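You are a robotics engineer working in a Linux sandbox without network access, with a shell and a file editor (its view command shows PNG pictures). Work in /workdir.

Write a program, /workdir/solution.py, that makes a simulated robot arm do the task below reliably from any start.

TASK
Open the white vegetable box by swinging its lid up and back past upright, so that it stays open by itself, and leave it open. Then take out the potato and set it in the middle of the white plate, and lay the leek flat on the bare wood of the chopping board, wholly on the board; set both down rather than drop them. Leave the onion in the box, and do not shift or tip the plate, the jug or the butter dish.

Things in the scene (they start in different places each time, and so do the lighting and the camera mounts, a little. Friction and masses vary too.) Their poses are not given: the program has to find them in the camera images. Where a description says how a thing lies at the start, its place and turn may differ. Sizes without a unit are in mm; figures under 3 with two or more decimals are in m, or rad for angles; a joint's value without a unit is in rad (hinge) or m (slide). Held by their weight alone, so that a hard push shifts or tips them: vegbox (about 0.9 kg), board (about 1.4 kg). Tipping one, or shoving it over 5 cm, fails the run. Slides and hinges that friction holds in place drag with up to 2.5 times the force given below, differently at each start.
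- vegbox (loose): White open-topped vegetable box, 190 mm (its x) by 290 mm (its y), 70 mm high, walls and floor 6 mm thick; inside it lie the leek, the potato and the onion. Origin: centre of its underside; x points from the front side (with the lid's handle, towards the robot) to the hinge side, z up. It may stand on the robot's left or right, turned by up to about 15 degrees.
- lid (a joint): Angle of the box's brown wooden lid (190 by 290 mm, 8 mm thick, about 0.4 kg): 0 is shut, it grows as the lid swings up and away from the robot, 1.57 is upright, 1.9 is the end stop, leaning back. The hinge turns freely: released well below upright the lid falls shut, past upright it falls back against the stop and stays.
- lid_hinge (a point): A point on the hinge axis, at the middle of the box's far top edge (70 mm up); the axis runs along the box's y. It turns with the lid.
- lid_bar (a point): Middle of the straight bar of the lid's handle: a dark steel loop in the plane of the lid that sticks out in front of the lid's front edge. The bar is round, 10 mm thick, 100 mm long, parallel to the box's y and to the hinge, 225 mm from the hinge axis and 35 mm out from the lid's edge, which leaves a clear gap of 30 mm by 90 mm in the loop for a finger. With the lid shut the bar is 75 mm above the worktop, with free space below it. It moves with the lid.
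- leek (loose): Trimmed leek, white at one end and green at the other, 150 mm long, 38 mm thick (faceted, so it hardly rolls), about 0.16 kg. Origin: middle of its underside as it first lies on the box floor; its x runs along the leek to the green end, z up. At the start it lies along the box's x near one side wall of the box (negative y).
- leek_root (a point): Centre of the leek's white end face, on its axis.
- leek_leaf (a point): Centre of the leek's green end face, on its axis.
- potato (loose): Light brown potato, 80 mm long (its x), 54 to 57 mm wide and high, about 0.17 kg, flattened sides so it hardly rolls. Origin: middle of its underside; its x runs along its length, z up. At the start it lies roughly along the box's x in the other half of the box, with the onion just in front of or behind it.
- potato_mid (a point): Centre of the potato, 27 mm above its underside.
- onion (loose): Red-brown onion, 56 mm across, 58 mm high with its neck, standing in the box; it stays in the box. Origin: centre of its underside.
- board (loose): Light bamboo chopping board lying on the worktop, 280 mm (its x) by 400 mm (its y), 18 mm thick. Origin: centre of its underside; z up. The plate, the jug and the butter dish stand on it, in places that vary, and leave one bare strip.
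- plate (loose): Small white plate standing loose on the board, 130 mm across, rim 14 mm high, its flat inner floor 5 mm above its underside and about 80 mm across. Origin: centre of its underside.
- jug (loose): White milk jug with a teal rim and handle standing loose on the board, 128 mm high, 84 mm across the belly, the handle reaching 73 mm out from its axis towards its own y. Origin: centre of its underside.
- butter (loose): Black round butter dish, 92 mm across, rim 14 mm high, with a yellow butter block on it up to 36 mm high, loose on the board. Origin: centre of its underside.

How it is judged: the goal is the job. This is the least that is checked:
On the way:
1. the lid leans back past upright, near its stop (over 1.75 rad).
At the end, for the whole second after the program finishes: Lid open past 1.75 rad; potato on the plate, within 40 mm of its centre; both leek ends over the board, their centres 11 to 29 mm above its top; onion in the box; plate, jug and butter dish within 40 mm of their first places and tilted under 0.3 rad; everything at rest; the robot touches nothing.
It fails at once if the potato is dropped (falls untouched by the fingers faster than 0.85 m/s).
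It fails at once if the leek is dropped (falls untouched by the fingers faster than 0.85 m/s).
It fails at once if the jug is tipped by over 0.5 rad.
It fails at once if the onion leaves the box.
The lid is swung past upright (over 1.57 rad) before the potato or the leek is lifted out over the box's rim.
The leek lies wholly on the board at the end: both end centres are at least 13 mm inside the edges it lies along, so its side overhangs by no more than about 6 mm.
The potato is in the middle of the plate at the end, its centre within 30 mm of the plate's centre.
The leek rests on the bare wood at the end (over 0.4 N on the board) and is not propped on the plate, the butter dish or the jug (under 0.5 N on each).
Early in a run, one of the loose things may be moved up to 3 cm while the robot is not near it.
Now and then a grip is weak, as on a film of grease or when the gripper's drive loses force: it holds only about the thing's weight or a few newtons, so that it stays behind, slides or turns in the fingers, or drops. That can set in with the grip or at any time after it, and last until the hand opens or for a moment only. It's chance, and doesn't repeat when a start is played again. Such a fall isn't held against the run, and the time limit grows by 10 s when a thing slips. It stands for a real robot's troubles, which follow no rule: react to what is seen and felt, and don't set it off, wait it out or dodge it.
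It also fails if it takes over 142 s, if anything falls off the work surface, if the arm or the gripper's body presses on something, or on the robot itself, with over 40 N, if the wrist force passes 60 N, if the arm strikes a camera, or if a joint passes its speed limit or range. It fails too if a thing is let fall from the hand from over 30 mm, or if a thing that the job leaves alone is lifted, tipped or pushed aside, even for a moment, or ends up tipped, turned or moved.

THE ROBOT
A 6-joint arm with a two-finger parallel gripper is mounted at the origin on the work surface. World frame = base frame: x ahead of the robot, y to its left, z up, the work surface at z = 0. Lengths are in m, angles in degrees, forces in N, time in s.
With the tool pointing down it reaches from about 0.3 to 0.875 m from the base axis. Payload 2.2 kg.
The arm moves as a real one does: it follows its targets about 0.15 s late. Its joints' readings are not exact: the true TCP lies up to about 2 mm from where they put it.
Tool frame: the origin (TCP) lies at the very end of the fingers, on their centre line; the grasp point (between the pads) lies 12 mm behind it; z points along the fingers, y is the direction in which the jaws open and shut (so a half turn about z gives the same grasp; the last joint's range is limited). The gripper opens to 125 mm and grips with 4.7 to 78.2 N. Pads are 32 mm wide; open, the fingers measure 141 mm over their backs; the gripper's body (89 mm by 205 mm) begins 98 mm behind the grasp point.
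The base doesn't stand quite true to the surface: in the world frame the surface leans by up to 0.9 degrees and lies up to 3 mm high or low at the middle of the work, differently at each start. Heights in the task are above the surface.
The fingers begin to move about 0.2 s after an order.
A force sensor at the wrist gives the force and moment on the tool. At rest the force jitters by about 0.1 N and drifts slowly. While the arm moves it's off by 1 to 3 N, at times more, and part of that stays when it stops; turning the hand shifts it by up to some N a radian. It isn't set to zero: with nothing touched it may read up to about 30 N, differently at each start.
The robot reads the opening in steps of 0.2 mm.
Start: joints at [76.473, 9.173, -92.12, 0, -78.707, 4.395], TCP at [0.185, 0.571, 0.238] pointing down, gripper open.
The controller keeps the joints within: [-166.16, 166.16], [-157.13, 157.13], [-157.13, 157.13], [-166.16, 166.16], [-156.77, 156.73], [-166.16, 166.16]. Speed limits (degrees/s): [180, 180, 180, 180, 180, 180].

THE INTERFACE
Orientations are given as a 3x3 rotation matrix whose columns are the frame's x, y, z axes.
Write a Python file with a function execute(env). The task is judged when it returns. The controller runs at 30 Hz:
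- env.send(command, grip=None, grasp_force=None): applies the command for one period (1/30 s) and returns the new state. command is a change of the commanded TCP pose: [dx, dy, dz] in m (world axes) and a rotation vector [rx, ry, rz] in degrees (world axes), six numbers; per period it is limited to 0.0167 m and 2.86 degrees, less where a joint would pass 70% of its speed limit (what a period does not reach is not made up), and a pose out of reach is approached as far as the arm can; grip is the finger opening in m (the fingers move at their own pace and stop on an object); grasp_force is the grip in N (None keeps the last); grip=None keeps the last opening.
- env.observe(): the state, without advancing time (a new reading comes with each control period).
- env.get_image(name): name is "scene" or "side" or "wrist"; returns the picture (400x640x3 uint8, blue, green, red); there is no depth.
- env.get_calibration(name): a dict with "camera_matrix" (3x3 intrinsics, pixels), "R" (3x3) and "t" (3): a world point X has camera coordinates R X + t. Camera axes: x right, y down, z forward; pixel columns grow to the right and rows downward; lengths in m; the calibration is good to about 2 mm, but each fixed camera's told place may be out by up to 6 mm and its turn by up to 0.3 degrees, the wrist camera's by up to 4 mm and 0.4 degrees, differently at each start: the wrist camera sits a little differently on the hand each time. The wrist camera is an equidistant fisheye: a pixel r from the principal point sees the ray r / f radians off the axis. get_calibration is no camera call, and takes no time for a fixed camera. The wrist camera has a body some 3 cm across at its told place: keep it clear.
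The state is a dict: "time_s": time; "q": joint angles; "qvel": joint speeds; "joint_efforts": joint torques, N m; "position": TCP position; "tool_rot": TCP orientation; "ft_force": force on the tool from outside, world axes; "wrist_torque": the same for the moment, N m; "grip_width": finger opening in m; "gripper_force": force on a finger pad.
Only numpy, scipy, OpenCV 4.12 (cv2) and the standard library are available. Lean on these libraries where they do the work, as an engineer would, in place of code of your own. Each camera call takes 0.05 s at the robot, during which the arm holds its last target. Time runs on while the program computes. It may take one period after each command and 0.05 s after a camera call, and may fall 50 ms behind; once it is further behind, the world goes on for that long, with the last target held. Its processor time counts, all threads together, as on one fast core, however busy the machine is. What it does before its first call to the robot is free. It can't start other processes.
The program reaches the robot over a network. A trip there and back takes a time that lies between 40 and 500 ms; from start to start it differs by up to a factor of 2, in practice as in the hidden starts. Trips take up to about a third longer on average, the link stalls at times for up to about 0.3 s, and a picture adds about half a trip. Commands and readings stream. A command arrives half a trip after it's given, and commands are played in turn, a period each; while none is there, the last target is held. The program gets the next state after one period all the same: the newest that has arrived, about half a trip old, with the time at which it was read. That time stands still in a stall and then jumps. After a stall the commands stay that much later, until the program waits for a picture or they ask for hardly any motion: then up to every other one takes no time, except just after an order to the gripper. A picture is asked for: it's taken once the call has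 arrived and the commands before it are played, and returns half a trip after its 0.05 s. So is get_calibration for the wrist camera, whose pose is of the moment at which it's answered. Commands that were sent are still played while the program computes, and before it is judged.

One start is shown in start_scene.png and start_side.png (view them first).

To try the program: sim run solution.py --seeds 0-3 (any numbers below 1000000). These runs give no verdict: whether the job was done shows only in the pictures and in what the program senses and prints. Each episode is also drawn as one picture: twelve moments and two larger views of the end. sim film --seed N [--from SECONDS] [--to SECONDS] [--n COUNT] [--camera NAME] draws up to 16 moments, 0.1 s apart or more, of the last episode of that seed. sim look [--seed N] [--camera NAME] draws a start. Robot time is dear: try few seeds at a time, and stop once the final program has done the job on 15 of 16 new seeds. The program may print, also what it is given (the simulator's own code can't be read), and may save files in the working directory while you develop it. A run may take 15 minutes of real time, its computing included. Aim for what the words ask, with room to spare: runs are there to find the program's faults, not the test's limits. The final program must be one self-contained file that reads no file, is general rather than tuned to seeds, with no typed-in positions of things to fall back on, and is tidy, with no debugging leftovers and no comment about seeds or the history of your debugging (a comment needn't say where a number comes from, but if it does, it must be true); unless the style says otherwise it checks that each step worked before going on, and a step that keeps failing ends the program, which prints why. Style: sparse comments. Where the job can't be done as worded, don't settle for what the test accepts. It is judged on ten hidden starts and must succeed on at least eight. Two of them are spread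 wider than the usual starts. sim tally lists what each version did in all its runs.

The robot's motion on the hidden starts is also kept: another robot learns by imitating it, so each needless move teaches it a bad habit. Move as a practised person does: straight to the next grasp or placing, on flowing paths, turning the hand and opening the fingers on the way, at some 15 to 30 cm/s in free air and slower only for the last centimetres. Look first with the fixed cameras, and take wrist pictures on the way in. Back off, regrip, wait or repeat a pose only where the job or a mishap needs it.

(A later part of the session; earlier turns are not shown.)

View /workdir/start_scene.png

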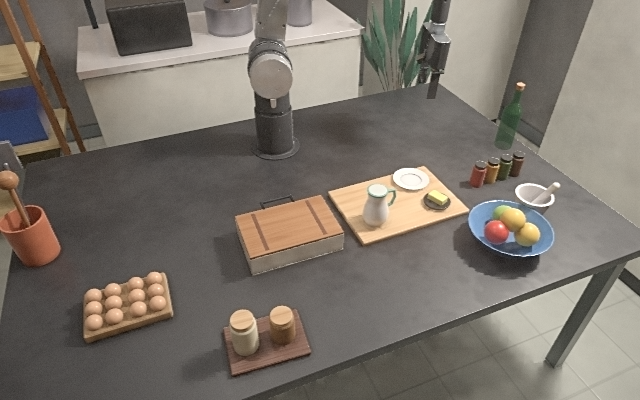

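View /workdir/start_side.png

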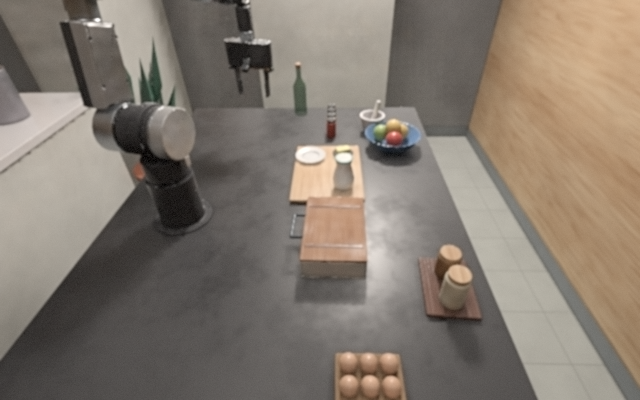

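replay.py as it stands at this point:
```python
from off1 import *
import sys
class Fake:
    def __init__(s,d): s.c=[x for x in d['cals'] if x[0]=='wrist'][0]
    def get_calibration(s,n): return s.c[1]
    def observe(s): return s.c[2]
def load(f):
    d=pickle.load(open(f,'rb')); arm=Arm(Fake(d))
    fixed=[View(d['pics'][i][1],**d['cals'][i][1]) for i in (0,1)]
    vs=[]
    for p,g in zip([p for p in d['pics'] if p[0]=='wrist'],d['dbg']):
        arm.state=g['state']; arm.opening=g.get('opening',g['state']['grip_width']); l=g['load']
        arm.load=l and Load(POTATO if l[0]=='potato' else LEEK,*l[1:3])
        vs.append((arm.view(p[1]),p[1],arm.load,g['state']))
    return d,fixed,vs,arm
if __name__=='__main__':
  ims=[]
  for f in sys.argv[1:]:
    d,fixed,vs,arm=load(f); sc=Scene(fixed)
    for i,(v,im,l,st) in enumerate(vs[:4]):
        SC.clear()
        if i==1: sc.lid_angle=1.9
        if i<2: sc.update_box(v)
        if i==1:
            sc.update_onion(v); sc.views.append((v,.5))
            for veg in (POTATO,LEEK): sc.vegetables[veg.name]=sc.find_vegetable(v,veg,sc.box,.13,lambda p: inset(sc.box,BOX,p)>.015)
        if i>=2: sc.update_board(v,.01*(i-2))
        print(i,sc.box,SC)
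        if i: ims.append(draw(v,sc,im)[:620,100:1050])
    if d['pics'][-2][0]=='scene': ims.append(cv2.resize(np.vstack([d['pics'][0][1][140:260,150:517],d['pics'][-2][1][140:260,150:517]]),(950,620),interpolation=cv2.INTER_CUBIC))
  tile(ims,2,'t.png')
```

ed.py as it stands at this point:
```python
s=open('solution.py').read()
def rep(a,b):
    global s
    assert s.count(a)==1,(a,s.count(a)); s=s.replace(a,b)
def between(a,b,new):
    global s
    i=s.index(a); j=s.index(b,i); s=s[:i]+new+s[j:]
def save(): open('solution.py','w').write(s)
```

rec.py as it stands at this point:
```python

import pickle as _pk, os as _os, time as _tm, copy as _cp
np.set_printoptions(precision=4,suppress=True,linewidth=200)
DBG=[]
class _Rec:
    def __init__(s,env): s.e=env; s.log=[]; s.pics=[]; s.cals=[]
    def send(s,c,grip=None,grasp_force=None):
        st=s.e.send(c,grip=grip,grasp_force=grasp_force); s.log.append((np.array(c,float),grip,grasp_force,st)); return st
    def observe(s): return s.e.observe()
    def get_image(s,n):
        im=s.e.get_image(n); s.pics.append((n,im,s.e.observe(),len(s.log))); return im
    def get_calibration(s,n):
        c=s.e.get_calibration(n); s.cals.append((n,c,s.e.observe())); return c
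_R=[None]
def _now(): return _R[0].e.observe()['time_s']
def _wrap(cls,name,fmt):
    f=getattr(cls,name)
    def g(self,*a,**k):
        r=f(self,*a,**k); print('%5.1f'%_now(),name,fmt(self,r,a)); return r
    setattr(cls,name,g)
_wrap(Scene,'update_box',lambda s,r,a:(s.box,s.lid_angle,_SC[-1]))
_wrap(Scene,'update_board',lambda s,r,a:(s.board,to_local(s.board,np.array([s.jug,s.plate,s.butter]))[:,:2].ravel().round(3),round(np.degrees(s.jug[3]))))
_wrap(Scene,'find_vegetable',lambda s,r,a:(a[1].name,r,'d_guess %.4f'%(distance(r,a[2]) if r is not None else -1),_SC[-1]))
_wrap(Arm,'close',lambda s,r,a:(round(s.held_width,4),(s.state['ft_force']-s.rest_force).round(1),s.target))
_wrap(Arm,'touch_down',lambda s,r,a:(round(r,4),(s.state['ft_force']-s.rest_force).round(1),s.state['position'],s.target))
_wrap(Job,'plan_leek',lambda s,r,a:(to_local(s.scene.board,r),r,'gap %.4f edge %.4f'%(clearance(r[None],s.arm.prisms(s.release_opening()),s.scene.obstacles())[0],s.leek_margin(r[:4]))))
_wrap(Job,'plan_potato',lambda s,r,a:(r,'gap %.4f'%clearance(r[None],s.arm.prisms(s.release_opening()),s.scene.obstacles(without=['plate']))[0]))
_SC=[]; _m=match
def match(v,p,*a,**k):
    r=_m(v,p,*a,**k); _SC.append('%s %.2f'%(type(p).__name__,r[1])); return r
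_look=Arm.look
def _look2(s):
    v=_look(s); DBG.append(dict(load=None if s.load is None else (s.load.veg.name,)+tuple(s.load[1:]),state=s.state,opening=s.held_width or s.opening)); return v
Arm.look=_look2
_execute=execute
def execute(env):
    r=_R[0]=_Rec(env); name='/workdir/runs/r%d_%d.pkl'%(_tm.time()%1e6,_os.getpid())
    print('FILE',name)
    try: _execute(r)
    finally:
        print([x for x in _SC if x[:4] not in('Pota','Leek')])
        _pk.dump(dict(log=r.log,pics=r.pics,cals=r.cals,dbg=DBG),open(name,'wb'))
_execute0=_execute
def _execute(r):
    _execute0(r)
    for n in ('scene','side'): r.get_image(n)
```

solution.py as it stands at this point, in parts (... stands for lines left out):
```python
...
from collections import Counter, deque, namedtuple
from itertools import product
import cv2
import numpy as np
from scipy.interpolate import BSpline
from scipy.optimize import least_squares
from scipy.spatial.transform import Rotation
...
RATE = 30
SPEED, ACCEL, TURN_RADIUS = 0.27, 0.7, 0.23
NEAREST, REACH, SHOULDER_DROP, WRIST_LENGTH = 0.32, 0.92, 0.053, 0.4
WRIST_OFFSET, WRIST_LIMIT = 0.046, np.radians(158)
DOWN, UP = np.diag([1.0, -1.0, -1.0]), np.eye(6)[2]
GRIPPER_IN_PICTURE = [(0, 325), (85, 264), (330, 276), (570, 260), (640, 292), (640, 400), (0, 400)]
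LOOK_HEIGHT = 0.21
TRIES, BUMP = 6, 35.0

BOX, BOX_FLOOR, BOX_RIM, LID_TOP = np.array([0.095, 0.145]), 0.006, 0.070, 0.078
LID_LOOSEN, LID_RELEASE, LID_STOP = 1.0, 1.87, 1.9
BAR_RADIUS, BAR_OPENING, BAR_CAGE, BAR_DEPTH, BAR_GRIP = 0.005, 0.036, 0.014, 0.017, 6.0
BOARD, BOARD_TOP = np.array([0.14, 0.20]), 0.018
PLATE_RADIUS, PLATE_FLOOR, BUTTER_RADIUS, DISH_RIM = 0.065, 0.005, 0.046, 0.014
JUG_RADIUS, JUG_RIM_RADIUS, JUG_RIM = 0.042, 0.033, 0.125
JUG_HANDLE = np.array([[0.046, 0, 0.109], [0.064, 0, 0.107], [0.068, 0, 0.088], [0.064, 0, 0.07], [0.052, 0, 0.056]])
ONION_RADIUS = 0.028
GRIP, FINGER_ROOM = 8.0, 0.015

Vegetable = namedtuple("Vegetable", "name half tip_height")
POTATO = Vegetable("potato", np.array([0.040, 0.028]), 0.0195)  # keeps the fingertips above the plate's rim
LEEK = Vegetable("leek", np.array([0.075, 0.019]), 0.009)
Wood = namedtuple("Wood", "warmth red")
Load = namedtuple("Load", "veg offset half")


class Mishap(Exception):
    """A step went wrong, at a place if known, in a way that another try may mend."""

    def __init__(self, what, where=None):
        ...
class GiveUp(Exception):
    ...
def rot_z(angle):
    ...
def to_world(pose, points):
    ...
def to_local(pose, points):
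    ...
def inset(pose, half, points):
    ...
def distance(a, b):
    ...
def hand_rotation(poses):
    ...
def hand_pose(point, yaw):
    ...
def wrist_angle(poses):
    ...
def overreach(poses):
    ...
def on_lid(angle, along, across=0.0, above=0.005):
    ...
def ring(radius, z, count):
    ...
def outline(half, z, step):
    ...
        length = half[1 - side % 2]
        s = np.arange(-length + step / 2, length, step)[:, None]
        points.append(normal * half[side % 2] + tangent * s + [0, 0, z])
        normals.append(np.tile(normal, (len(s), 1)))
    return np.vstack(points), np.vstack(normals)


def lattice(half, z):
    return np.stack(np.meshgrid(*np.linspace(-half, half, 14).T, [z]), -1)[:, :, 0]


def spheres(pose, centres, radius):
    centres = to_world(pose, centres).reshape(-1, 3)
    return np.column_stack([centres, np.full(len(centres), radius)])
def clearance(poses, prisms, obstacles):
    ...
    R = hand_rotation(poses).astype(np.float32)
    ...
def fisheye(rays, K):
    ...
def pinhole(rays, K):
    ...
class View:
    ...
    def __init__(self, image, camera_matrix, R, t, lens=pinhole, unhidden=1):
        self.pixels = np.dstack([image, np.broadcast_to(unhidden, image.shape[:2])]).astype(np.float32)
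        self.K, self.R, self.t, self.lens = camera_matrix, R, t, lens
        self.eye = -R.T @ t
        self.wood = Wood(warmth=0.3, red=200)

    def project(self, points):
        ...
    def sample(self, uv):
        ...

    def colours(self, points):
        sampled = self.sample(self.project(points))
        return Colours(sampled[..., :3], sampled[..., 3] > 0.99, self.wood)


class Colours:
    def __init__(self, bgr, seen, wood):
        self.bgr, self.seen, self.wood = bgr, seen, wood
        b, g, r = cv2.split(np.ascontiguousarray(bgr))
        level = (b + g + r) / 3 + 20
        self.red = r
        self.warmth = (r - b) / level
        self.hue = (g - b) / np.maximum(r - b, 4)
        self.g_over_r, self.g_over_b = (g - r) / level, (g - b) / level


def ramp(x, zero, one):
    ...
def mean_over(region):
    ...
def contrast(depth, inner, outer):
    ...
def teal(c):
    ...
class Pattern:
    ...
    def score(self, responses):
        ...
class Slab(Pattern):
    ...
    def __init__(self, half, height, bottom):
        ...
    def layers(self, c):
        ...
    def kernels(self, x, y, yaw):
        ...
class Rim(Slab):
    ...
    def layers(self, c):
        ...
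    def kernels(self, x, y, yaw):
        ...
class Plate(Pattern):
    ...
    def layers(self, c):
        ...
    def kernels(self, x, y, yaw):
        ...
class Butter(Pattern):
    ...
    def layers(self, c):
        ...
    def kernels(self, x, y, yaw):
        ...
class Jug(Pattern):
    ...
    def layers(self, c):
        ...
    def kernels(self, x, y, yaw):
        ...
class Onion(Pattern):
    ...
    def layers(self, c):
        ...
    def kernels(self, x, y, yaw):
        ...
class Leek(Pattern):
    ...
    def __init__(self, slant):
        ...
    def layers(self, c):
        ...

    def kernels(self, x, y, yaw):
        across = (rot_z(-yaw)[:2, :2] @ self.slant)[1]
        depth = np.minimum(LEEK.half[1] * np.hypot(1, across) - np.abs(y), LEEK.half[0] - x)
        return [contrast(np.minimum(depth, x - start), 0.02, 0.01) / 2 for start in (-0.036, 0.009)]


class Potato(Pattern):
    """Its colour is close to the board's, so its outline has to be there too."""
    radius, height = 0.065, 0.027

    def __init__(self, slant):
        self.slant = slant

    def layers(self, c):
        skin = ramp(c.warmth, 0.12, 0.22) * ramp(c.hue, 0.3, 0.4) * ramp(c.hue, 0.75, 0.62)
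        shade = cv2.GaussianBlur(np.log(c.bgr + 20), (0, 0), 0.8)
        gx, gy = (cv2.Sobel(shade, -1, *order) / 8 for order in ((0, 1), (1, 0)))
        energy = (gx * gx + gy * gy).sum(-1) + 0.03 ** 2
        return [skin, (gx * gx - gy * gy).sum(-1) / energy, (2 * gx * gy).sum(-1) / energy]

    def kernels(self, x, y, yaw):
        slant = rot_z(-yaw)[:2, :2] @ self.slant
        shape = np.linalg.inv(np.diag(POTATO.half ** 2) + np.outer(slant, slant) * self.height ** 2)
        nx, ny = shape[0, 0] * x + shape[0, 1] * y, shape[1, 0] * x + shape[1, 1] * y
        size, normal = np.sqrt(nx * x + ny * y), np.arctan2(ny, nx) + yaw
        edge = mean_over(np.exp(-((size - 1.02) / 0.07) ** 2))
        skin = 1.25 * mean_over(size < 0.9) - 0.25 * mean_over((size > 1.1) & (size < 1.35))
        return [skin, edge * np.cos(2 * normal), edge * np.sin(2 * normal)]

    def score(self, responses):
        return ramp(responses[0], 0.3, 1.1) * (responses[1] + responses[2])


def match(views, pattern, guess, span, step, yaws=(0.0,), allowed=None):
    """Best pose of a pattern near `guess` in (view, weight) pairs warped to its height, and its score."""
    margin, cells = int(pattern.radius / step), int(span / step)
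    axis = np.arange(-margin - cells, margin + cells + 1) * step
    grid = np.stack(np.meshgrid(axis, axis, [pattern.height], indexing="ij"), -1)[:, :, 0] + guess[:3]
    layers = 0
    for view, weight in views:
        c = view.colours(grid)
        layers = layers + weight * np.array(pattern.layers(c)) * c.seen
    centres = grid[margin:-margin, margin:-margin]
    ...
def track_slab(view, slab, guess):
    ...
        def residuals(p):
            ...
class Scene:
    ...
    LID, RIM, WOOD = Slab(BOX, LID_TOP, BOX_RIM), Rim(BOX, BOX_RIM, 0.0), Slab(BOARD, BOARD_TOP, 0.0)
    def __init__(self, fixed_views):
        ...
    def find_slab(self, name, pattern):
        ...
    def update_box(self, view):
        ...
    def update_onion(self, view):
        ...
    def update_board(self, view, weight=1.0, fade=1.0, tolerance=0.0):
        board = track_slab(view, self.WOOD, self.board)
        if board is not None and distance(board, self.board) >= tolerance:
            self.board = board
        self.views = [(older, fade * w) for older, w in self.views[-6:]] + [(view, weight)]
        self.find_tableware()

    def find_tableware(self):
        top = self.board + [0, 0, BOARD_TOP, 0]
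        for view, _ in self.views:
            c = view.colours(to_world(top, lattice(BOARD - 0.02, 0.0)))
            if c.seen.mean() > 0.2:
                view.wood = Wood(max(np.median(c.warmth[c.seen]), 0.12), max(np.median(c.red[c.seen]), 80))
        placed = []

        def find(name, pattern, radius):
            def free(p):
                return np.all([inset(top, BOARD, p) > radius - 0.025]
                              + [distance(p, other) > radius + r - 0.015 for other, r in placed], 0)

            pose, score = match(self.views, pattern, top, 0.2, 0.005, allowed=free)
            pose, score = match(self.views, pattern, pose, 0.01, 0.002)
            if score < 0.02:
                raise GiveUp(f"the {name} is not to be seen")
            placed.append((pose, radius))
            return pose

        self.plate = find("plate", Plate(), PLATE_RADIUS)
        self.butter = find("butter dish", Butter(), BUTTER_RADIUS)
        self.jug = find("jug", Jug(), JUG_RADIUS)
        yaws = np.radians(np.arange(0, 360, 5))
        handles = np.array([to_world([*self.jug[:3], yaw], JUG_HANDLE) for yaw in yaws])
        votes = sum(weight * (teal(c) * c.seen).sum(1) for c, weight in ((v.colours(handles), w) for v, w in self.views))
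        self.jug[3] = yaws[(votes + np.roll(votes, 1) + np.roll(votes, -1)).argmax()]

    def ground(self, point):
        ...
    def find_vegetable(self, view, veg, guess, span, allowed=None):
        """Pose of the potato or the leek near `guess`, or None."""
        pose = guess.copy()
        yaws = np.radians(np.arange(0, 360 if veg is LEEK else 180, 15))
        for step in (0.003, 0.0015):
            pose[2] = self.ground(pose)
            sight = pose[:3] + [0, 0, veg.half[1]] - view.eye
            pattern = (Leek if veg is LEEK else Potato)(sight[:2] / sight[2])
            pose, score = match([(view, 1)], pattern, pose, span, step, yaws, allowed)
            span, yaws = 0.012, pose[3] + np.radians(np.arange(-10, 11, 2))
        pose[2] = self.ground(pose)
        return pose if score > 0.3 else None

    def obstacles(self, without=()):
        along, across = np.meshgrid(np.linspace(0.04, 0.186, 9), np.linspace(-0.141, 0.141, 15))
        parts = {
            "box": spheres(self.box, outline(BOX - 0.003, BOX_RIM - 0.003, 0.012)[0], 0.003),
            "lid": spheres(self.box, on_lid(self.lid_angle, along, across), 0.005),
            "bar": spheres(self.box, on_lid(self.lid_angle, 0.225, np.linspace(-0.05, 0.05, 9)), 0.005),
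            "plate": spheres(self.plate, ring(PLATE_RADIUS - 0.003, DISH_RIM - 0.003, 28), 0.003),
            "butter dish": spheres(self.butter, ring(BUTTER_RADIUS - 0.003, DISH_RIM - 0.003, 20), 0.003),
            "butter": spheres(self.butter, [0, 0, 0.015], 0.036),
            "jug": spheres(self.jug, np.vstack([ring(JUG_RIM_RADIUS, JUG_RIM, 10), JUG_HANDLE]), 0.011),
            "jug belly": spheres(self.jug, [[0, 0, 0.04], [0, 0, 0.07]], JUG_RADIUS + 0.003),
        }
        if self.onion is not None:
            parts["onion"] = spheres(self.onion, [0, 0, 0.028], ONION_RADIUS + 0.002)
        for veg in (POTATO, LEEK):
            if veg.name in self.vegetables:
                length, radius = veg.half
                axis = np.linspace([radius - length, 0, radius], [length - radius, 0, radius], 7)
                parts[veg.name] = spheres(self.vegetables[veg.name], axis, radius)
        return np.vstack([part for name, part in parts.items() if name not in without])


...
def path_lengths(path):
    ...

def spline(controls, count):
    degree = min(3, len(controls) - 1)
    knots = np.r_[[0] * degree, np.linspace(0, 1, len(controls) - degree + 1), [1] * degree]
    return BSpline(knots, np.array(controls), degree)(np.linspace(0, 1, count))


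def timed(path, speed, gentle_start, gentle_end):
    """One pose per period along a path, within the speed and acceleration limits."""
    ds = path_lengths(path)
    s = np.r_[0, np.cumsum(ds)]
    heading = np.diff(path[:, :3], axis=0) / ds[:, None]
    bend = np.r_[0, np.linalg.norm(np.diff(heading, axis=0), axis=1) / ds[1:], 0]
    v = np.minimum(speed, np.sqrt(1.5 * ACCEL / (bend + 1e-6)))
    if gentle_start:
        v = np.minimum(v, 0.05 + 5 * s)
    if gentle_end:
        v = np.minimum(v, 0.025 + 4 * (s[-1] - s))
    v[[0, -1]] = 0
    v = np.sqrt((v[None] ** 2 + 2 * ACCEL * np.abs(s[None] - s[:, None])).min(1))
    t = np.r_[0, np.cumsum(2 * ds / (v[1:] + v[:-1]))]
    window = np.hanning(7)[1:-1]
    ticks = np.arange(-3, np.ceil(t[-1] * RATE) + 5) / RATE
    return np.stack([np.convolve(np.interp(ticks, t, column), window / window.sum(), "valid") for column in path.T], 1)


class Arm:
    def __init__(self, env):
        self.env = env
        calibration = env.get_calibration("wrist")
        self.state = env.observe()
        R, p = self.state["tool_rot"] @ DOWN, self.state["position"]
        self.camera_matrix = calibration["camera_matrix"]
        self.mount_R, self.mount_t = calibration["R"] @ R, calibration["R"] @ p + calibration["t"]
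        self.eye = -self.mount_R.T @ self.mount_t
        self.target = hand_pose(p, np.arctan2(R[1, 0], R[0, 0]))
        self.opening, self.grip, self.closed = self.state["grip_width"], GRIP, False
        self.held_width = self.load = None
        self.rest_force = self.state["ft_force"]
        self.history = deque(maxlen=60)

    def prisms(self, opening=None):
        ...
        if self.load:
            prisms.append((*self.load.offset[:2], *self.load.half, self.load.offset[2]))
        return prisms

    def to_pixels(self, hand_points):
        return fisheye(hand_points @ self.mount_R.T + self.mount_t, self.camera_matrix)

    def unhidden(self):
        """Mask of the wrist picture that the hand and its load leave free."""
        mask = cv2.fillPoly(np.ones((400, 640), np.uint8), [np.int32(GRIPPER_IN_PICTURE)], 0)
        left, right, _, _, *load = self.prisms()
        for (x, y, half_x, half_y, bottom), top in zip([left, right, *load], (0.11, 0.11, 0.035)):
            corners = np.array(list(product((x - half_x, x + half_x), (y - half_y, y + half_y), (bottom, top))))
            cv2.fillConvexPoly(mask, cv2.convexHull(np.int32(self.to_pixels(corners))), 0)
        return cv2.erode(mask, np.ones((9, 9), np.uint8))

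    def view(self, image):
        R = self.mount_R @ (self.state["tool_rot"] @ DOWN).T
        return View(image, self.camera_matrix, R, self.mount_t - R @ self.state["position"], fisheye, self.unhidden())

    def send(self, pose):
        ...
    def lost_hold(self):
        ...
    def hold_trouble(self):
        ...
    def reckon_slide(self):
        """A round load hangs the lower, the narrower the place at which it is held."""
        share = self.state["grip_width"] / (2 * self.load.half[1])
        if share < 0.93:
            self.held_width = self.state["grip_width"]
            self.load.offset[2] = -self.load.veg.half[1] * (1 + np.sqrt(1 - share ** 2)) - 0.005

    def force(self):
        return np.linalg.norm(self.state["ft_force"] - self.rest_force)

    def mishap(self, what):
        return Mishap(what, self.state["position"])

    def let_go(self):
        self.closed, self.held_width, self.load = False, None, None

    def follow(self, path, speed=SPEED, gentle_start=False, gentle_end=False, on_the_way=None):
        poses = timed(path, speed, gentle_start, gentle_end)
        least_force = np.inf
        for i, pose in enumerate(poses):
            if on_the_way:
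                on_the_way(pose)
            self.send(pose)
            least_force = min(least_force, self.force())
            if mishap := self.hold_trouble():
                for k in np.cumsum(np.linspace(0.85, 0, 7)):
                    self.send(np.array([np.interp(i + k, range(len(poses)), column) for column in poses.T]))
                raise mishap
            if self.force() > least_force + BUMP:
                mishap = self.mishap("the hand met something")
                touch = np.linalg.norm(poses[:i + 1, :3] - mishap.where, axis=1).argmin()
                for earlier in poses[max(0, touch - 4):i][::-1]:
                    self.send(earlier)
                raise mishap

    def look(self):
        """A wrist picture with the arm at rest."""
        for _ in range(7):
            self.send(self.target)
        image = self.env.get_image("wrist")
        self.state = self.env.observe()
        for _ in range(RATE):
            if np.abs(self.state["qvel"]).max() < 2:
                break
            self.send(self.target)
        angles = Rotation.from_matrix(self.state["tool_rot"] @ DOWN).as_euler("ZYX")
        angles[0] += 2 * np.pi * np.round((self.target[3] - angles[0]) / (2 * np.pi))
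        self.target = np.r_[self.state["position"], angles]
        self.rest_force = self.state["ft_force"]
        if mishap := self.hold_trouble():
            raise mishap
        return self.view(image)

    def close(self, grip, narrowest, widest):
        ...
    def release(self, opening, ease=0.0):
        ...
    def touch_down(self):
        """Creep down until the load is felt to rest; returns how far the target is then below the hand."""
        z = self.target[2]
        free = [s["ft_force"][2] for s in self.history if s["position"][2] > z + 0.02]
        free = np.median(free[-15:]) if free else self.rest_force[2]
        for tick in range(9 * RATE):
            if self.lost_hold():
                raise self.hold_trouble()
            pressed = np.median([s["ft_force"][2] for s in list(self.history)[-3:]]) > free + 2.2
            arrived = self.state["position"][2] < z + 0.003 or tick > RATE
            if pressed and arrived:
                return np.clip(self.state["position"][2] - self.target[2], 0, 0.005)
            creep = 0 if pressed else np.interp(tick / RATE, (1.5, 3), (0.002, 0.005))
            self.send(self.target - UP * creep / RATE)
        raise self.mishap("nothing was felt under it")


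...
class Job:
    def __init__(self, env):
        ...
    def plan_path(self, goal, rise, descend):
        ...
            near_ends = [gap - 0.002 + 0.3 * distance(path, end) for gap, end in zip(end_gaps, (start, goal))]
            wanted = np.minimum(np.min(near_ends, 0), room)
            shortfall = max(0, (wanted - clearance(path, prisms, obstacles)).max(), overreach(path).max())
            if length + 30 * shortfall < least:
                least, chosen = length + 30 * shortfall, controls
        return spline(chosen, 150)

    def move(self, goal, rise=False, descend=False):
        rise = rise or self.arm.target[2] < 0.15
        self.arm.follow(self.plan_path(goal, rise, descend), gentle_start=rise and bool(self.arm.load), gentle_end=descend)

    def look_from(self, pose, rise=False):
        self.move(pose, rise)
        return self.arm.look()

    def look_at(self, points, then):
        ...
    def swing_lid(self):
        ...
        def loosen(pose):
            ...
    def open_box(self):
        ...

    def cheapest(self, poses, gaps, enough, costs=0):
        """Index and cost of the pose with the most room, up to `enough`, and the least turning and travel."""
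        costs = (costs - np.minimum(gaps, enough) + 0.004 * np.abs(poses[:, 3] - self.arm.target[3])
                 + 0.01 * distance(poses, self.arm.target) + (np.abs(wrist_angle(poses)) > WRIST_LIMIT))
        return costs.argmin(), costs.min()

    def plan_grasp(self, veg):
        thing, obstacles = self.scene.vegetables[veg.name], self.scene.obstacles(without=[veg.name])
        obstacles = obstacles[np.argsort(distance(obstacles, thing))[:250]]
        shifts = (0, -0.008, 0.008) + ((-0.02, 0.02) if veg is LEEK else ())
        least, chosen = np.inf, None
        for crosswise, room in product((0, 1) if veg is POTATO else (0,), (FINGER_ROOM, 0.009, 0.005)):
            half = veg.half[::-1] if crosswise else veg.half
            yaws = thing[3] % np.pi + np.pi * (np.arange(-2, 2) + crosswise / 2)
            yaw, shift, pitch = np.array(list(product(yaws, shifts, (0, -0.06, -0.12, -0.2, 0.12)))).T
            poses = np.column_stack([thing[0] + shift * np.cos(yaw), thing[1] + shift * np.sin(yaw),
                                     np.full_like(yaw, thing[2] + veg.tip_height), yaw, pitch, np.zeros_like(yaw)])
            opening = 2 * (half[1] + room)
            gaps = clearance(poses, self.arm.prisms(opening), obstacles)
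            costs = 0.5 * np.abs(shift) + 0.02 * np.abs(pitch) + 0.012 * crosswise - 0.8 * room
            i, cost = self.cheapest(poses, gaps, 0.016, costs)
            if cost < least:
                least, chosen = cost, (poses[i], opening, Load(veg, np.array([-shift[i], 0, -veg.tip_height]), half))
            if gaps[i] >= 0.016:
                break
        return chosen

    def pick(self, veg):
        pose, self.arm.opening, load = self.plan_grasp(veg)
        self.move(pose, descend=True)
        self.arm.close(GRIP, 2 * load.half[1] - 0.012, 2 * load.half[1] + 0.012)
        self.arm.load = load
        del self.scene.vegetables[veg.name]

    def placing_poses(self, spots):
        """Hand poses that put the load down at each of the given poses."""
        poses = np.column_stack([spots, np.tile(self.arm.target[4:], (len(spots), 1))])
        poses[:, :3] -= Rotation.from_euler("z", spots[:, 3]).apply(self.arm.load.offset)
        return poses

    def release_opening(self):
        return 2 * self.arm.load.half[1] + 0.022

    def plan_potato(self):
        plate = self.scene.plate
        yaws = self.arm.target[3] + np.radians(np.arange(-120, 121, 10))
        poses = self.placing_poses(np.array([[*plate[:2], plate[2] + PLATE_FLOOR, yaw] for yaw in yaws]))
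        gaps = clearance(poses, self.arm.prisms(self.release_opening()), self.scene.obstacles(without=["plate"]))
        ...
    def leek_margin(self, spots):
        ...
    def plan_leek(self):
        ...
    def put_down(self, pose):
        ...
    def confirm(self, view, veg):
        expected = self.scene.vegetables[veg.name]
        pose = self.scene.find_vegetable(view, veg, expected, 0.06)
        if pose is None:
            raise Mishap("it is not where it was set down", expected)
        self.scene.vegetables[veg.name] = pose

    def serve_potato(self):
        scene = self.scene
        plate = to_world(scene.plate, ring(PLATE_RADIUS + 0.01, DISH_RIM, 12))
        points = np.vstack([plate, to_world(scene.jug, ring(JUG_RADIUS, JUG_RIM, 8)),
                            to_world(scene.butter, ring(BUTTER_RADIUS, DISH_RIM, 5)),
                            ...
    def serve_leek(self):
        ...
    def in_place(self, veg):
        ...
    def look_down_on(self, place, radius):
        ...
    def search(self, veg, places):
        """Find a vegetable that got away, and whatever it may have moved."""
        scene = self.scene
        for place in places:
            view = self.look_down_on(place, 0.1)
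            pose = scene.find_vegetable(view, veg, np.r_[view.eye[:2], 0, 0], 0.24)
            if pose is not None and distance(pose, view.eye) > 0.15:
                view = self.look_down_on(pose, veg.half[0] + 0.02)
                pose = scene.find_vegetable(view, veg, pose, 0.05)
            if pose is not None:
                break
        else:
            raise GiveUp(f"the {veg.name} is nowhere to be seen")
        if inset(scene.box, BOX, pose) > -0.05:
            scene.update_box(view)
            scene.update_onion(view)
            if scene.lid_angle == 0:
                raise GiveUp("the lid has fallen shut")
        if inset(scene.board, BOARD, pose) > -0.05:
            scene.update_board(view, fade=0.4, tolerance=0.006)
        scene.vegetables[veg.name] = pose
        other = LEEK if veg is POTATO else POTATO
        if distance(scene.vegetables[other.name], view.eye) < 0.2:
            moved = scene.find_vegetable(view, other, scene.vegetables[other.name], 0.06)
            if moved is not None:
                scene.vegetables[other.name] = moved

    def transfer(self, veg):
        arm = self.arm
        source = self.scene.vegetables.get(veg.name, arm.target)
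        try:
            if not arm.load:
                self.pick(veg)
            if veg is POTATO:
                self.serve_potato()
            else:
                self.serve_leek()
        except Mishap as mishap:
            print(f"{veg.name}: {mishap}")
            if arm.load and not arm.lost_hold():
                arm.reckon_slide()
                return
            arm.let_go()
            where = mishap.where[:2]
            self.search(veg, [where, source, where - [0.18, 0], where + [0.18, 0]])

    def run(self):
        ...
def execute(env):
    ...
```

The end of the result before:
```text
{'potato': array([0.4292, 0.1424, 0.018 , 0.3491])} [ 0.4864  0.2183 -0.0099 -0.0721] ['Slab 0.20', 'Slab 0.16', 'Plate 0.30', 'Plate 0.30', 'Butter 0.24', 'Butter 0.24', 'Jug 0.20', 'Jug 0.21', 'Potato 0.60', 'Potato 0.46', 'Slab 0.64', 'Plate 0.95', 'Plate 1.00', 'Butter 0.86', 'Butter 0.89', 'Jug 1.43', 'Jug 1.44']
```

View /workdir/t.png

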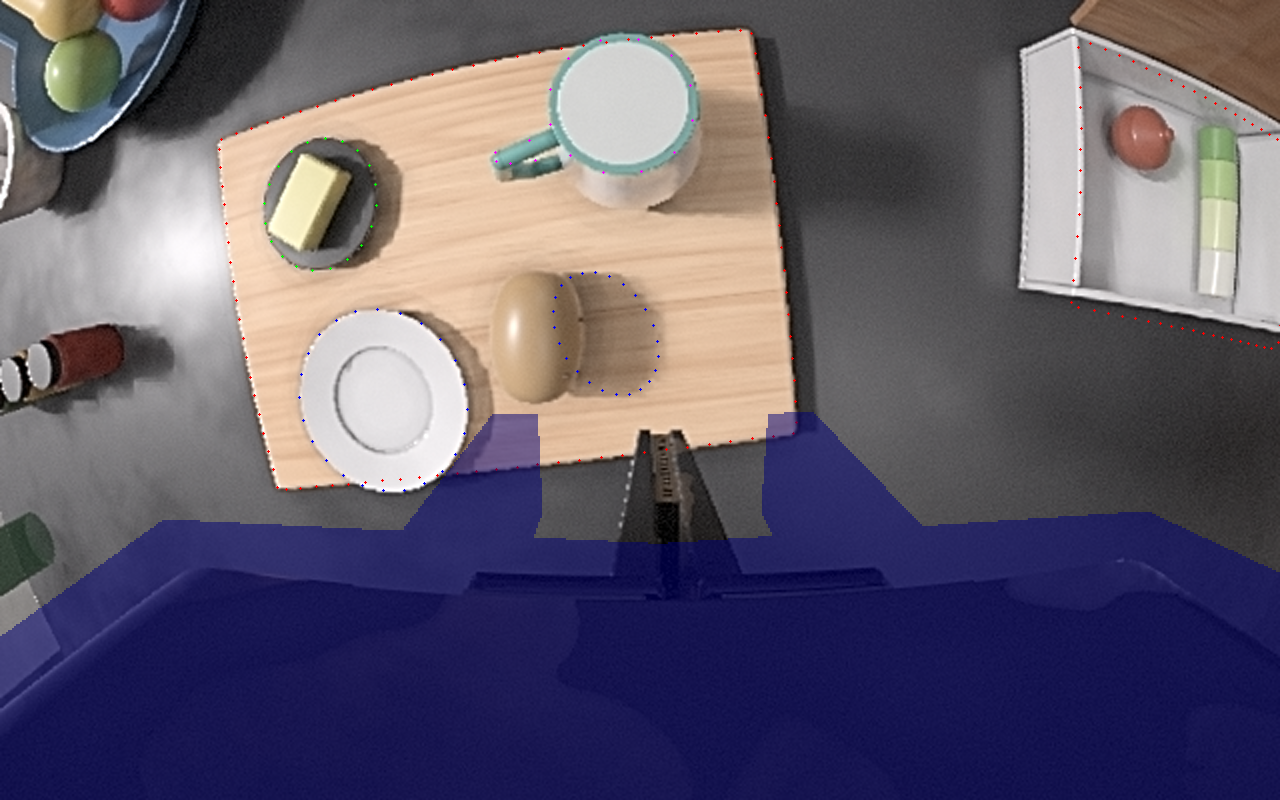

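```bash
cd /workdir; cat > o6.py <<'E'
from replay import *
ims=[]
for f,k in (('r215431_17970',-1),('r215306_13759',3),('r215306_13762',-1),('r215114_10132',-1),('r215113_10128',3),('r214939_6906',-1),('r215114_10131',3)):
    d,fixed,vs,arm=load('runs/%s.pkl'%f); sc=Scene(fixed); v=vs[k][0]
    X,Y=np.meshgrid(np.arange(.13,-.13,-.0012),np.arange(.19,-.19,-.0012),indexing='ij')
    c=v.colours(np.stack([X,Y,X*0+.04],-1)+sc.board[:3])
    b,g,r=cv2.split(np.ascontiguousarray(c.bgr)); g8=lambda f: cv2.cvtColor(np.uint8(np.clip(f*255,0,255)),8)
    ims+=[np.uint8(c.bgr),g8((r-b)/(r+1)/.6),g8((c.hue-.3)/.4),g8((g-b)/(g+1)/.35),g8((r-g)/(r+1)/.3)]
tile(ims,5,'t.png')
E
python3 o6.py
```

View /workdir/t.png

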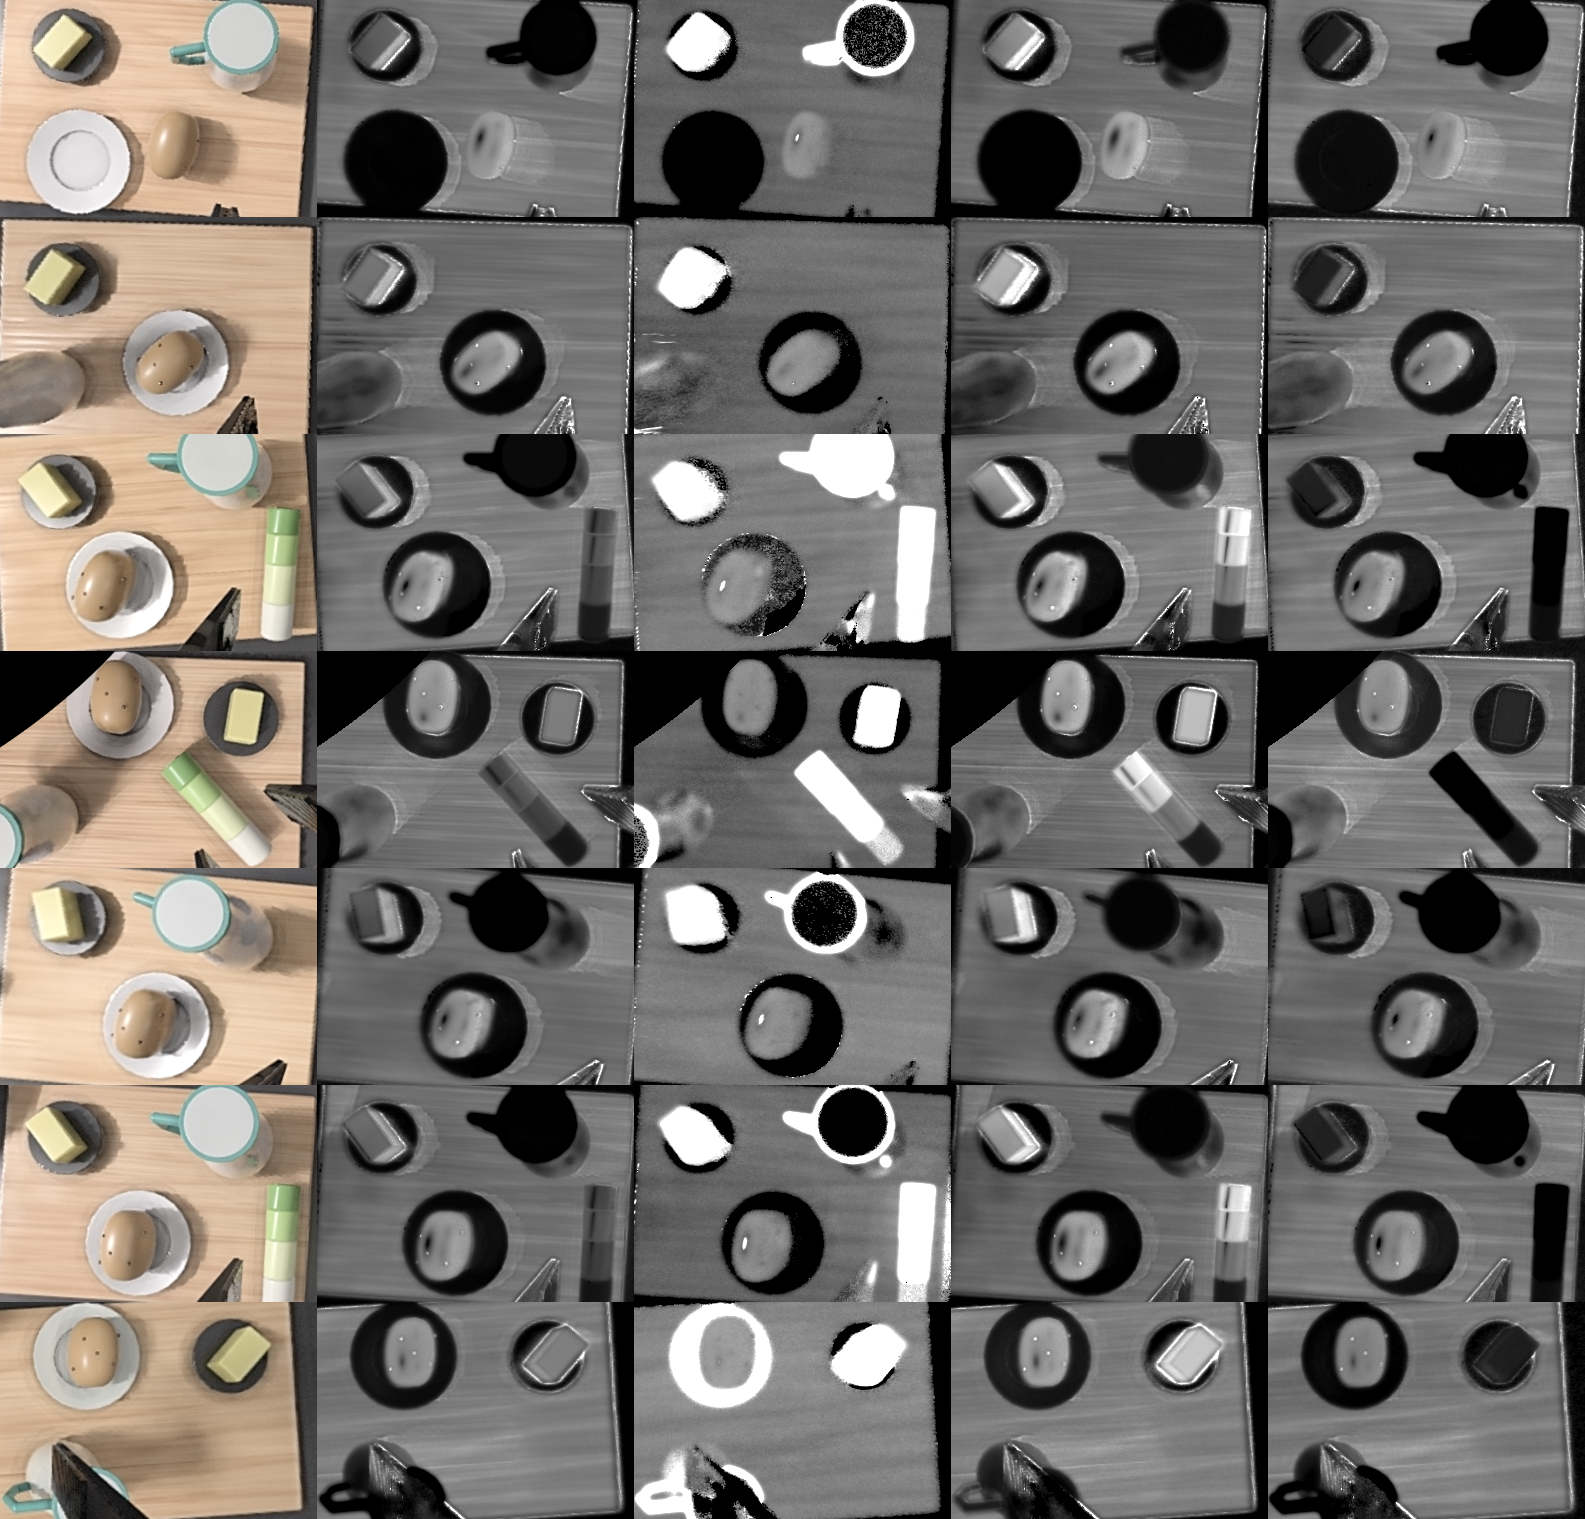

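```bash
cd /workdir; python3 - <<'E'
from ed import *
rep('"Wood", "warmth red"','"Wood", "warmth red hue"')
rep('Wood(warmth=0.3, red=200)','Wood(warmth=0.3, red=200, hue=0.45)')
rep('Colours(sampled[..., :3], sampled[..., 3] > 0.99, self.wood)','Colours(points, sampled[..., :3], sampled[..., 3] > 0.99, self.wood)')
rep('''bgr, seen, wood):
        self.bgr, self.seen, self.wood = bgr, seen, wood''','''points, bgr, seen, wood):
        self.points, self.bgr, self.seen, self.wood = points, bgr, seen, wood''')
rep('''        for view, _ in self.views:
            c = view.colours(to_world(top, lattice(BOARD - 0.02, 0.0)))
            if c.seen.mean() > 0.2:
                view.wood = Wood(max(np.median(c.warmth[c.seen]), 0.12), max(np.median(c.red[c.seen]), 80))
''','''        for view, _ in self.views:
            self.sample_wood(view)
''')
rep('''    def find_tableware(self):''','''    def sample_wood(self, view):
        c = view.colours(to_world(self.board, lattice(BOARD - 0.02, BOARD_TOP)))
        bare = c.seen & (c.warmth > 0.12)
        if bare.mean() > 0.1:
            view.wood = Wood(*(np.median(values[bare]) for values in (c.warmth, c.red, c.hue)))

    def over_wood(self, points):
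        return (inset(self.board, BOARD, points) > -0.015) & (distance(points, self.plate) > PLATE_RADIUS - 0.015)

    def find_tableware(self):''')
between('class Potato(Pattern)','def match(','''class Potato(Pattern):
    """An oval outline around skin that is a little yellower than the board, in light or shade."""
    radius, height = 0.065, 0.027

    def __init__(self, slant, over_wood):
        self.slant, self.over_wood = slant, over_wood

    def layers(self, c):
        hue = cv2.GaussianBlur(np.clip(c.hue, 0, 1), (0, 0), 0.7)
        yellow = np.where(self.over_wood(c.points), ramp(hue - c.wood.hue, 0.01, 0.04), ramp(hue, 0.36, 0.44))
        skin = ramp(c.warmth, 0.12, 0.22) * yellow * ramp(hue, 0.75, 0.65)
        shade = cv2.GaussianBlur(np.log(c.bgr + 20), (0, 0), 0.8)
        gx, gy = (cv2.Sobel(shade, -1, *order) / 8 for order in ((0, 1), (1, 0)))
        energy = (gx * gx + gy * gy).sum(-1) + 0.03 ** 2
        return [skin, (gx * gx - gy * gy).sum(-1) / energy, (2 * gx * gy).sum(-1) / energy]

    def kernels(self, x, y, yaw):
        slant = rot_z(-yaw)[:2, :2] @ self.slant
        shape = np.linalg.inv(np.diag(POTATO.half ** 2) + np.outer(slant, slant) * self.height ** 2)
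        nx, ny = shape[0, 0] * x + shape[0, 1] * y, shape[1, 0] * x + shape[1, 1] * y
        size, normal = np.sqrt(nx * x + ny * y), np.arctan2(ny, nx) + yaw
        edge = mean_over(np.exp(-((size - 1.02) / 0.07) ** 2))
        skin = mean_over(size < 0.95) - mean_over((size > 1.1) & (size < 1.4))
        return [skin, edge * np.cos(2 * normal), edge * np.sin(2 * normal)]

    def score(self, responses):
        skin, edge = np.maximum(responses[0], 0), np.maximum(responses[1] + responses[2], 0)
        return skin * np.sqrt(edge)


''')
rep('''            pattern = (Leek if veg is LEEK else Potato)(sight[:2] / sight[2])
''','''            slant = sight[:2] / sight[2]
            pattern = Leek(slant) if veg is LEEK else Potato(slant, self.over_wood)
''')
rep('''        pose = guess.copy()
''','''        self.sample_wood(view)
        pose = guess.copy()
''')
rep('''ring(PLATE_RADIUS - 0.003, DISH_RIM - 0.003, 28), 0.003),''','''np.vstack([ring(r, DISH_RIM - 0.003, 26) for r in (0.046, 0.062)]), 0.003),''')
rep('''    def unhidden(self):''','''    def unhidden(self, opening=None):''')
rep('*load = self.prisms()','*load = self.prisms(opening)')
rep('''        return View(image, self.camera_matrix, R, self.mount_t - R @ self.state["position"], fisheye, self.unhidden())''','''        t = self.mount_t - R @ self.state["position"]
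        return View(image, self.camera_matrix, R, t, fisheye, self.unhidden(max(self.state["grip_width"], 0.001)))''')
# careful approach
rep('''def timed(path, speed, gentle_start, gentle_end):''','''def timed(path, speed, gentle_start, gentle_end, groping):''')
rep('''    v[[0, -1]] = 0
''','''    if groping:
        v = np.minimum(v, 0.015 + 4 * np.maximum(s[-1] - s - 0.05, 0))
    v[[0, -1]] = 0
''')
rep('''gentle_end=False, on_the_way=None):
        poses = timed(path, speed, gentle_start, gentle_end)
        least_force = np.inf
''','''gentle_end=False, groping=False, on_the_way=None):
        poses = timed(path, speed, gentle_start, gentle_end, groping)
        forces = []
''')
rep('''            least_force = min(least_force, self.force())
''','''            forces.append(self.state["ft_force"][2])
''')
rep('''            if self.force() > least_force + BUMP:''','''            if np.median(forces[-3:]) > np.median(forces) + (LIGHT_BUMP if groping else BUMP):''')
between('    def force(self)','    def mishap(','')
rep('TRIES, BUMP = 6, 35.0','TRIES, BUMP, LIGHT_BUMP = 6, 30.0, 6.0')
rep('''        self.rest_force = self.state["ft_force"]
        if mishap''','''        if mishap''')
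rep('''        self.rest_force = self.state["ft_force"]
''','')
rep('''        free = [s["ft_force"][2] for s in self.history if s["position"][2] > z + 0.02]
        free = np.median(free[-15:]) if free else self.rest_force[2]
''','''        free = [s["ft_force"][2] for s in self.history if s["position"][2] > z + 0.025]
        free = np.median(free[-15:] or self.history[0]["ft_force"][2])
''')
rep('''    def move(self, goal, rise=False, descend=False):
        rise = rise or self.arm.target[2] < 0.15
        self.arm.follow(self.plan_path(goal, rise, descend), gentle_start=rise and bool(self.arm.load), gentle_end=descend)
''','''    def move(self, goal, rise=False, descend=False, groping=False):
        rise = rise or self.arm.target[2] < 0.15
        path = self.plan_path(goal, rise, descend)
        self.arm.follow(path, gentle_start=rise and bool(self.arm.load), gentle_end=descend, groping=groping)
''')
between('    def plan_grasp','    def placing_poses','''    def plan_grasp(self, veg):
        """The hand's pose, the opening, the load it will have, and the room left around the hand."""
        scene = self.scene
        thing, obstacles = scene.vegetables[veg.name], scene.obstacles(without=[veg.name])
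        obstacles = obstacles[np.argsort(distance(obstacles, thing))[:250]]
        if inset(scene.board, BOARD, thing) <= 0:
            board = spheres(scene.board, lattice(BOARD - 0.003, BOARD_TOP - 0.003, 50), 0.003)
            obstacles = np.vstack([obstacles, board[distance(board, thing) < 0.07]])
        shifts = (0, -0.008, 0.008) + ((-0.02, 0.02) if veg is LEEK else ())
        ways = product((0, 0.006, 0.013) if veg is LEEK else (0, 0.005), (0, 1) if veg is POTATO else (0,),
                       (FINGER_ROOM, 0.009, 0.005))
        least, chosen = np.inf, None
        for higher, crosswise, room in ways:
            half, tip_height = veg.half[::-1] if crosswise else veg.half, veg.tip_height + higher
            yaws = thing[3] % np.pi + np.pi * (np.arange(-2, 2) + crosswise / 2)
            yaw, shift, pitch = np.array(list(product(yaws, shifts, (0, -0.06, -0.12, -0.2, 0.12)))).T
            poses = np.column_stack([thing[0] + shift * np.cos(yaw), thing[1] + shift * np.sin(yaw),
                                     np.full_like(yaw, thing[2] + tip_height), yaw, pitch, np.zeros_like(yaw)])
            opening = 2 * (half[1] + room)
            gaps = clearance(poses, self.arm.prisms(opening), obstacles)
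            costs = 0.5 * np.abs(shift) + 0.02 * np.abs(pitch) + 0.012 * crosswise + 0.6 * higher - 0.8 * room
            i, cost = self.cheapest(poses, gaps, 0.016, costs + 3 * np.maximum(0.002 - gaps, 0))
            if cost < least:
                load = Load(veg, np.array([-shift[i], 0, -tip_height]), half)
                least, chosen = cost, (poses[i], opening, load, gaps[i])
            if gaps[i] >= 0.012:
                break
        return chosen

    def pick(self, veg):
        pose, self.arm.opening, load, room = self.plan_grasp(veg)
        self.move(pose, descend=True, groping=room < 0.006 or inset(self.scene.box, BOX, pose) < 0)
        self.arm.close(GRIP, 2 * load.half[1] - 0.012, 2 * load.half[1] + 0.012)
        self.arm.load = load
        del self.scene.vegetables[veg.name]

''')
rep('''def lattice(half, z):
    return np.stack(np.meshgrid(*np.linspace(-half, half, 14).T''','''def lattice(half, z, count=14):
    return np.stack(np.meshgrid(*np.linspace(-half, half, count).T''')
rep('''        scene.vegetables[veg.name] = pose
        other = LEEK if veg is POTATO else POTATO
        if distance(scene.vegetables[other.name], view.eye) < 0.2:
            moved = scene.find_vegetable(view, other, scene.vegetables[other.name], 0.06)
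            if moved is not None:
                scene.vegetables[other.name] = moved
''','''        scene.vegetables[veg.name] = pose
        for each in (POTATO, LEEK):
            if distance(scene.vegetables[each.name], view.eye) < 0.2:
                pose = scene.find_vegetable(view, each, scene.vegetables[each.name], 0.05)
                if pose is not None:
                    scene.vegetables[each.name] = pose
''')
rep('''            print(f"{veg.name}: {mishap}")
''','''            print(f"{veg.name}: {arm.hold_trouble() or mishap}")
''')
save()
E
sed -i 's/(s.state\[.ft_force.\]-s.rest_force)/(s.state["ft_force"]-_R[0].log[-40][3]["ft_force"])/g' rec.py
cat > o7.py <<'E'
from replay import *
import sys
for f in sorted(glob.glob('runs/r21[5-9]*'))[int(sys.argv[1]) if len(sys.argv)>1 else 0:]:
    d,fixed,vs,arm=load(f); sc=Scene(fixed); sc.lid_angle=1.9; out=[]
    if len(vs)<3: continue
    sc.update_box(vs[1][0]); sc.update_board(vs[2][0])
    for v,im,l,st in vs[1:]:
        e=np.r_[v.eye[:2],0,0]
        for veg in (POTATO,LEEK):
            p=sc.find_vegetable(v,veg,e,.24); s1=SC[-1][-4:]
            s2='--'
            if p is not None:
                sc.find_vegetable(v,veg,e,.24,lambda q: distance(q,p)>(.06 if veg is POTATO else .12)); s2=SC[-1][-4:]
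                s1+='BPW?'[0 if inset(sc.box,BOX,p)>0 else 1 if distance(p,sc.plate)<.04 else 2 if inset(sc.board,BOARD,p)>0 else 3]
            out.append(veg.name[0]+s1+'/'+s2)
        out.append('|')
    print(f[5:],*out)
    if '17970' in f: print(sc.find_vegetable(vs[2][0],POTATO,np.r_[vs[2][0].eye[:2],0,0],.24))
E
python3 o7.py
```

```text
r215113_10128.pkl p0.80B/0.18 l0.85B/0.25 | p0.08/-- l0.25/-- | p0.61P/0.07 l0.26/-- | p0.19/-- l0.85B/0.26 | p0.78P/0.21 l0.88W/0.26 |
r215113_10129.pkl p0.80B/0.26 l0.87B/0.26 | p0.34?/0.10 l0.80B/0.24 | p0.79P/0.33 l0.82B/0.25 | p0.77P/0.21 l0.88W/0.26 |
r215114_10131.pkl p0.79B/0.17 l0.74B/0.48 | p0.10/-- l0.24/-- | p0.81P/0.25 l0.71B/0.24 | p0.74P/0.05 l0.87W/0.27 |
r215114_10132.pkl p0.79B/0.15 l0.84B/0.26 | p0.07/-- l0.25/-- | p0.72P/0.04 l0.26/-- | p0.79P/0.29 l0.88W/0.26 |
r215306_13756.pkl p0.79B/0.27 l0.85B/0.26 | p0.24/-- l0.80B/0.25 | p0.78P/0.32 l0.81B/0.25 | p0.77P/0.23 l0.87W/0.27 |
r215306_13759.pkl p0.79B/0.22 l0.71B/0.25 | p0.09/-- l0.24/-- | p0.79P/0.21 l0.44B/0.26 | p0.78P/0.12 l0.86W/0.27 |
r215306_13761.pkl p0.79B/0.26 l0.80B/0.46 | p0.23/-- l0.78B/0.24 | p0.82P/0.07 l0.78B/0.26 | p0.76P/0.14 l0.86W/0.26 |
r215306_13762.pkl p0.75B/0.17 l0.82B/0.26 | p0.14/-- l0.25/-- | p0.75P/0.13 l0.26/-- | p0.76P/0.07 l0.87W/0.26 |
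r215431_17970.pkl p0.80B/0.10 l0.86B/0.26 | p0.57W/0.05 l0.26/-- |
[0.4352 0.1874 0.0081 2.9147]
r215462_18964.pkl p0.74B/0.15 l0.78B/0.26 | p0.13/-- l0.25/-- | p0.82P/0.15 l0.79B/0.25 | p0.79P/0.12 l0.81?/0.27 |
r215505_19759.pkl p0.81B/0.28 l0.80B/0.40 | p0.11/-- l0.61B/0.24 | p0.79P/0.41 l0.79B/0.26 | p0.78P/0.20 l0.86W/0.25 |
```

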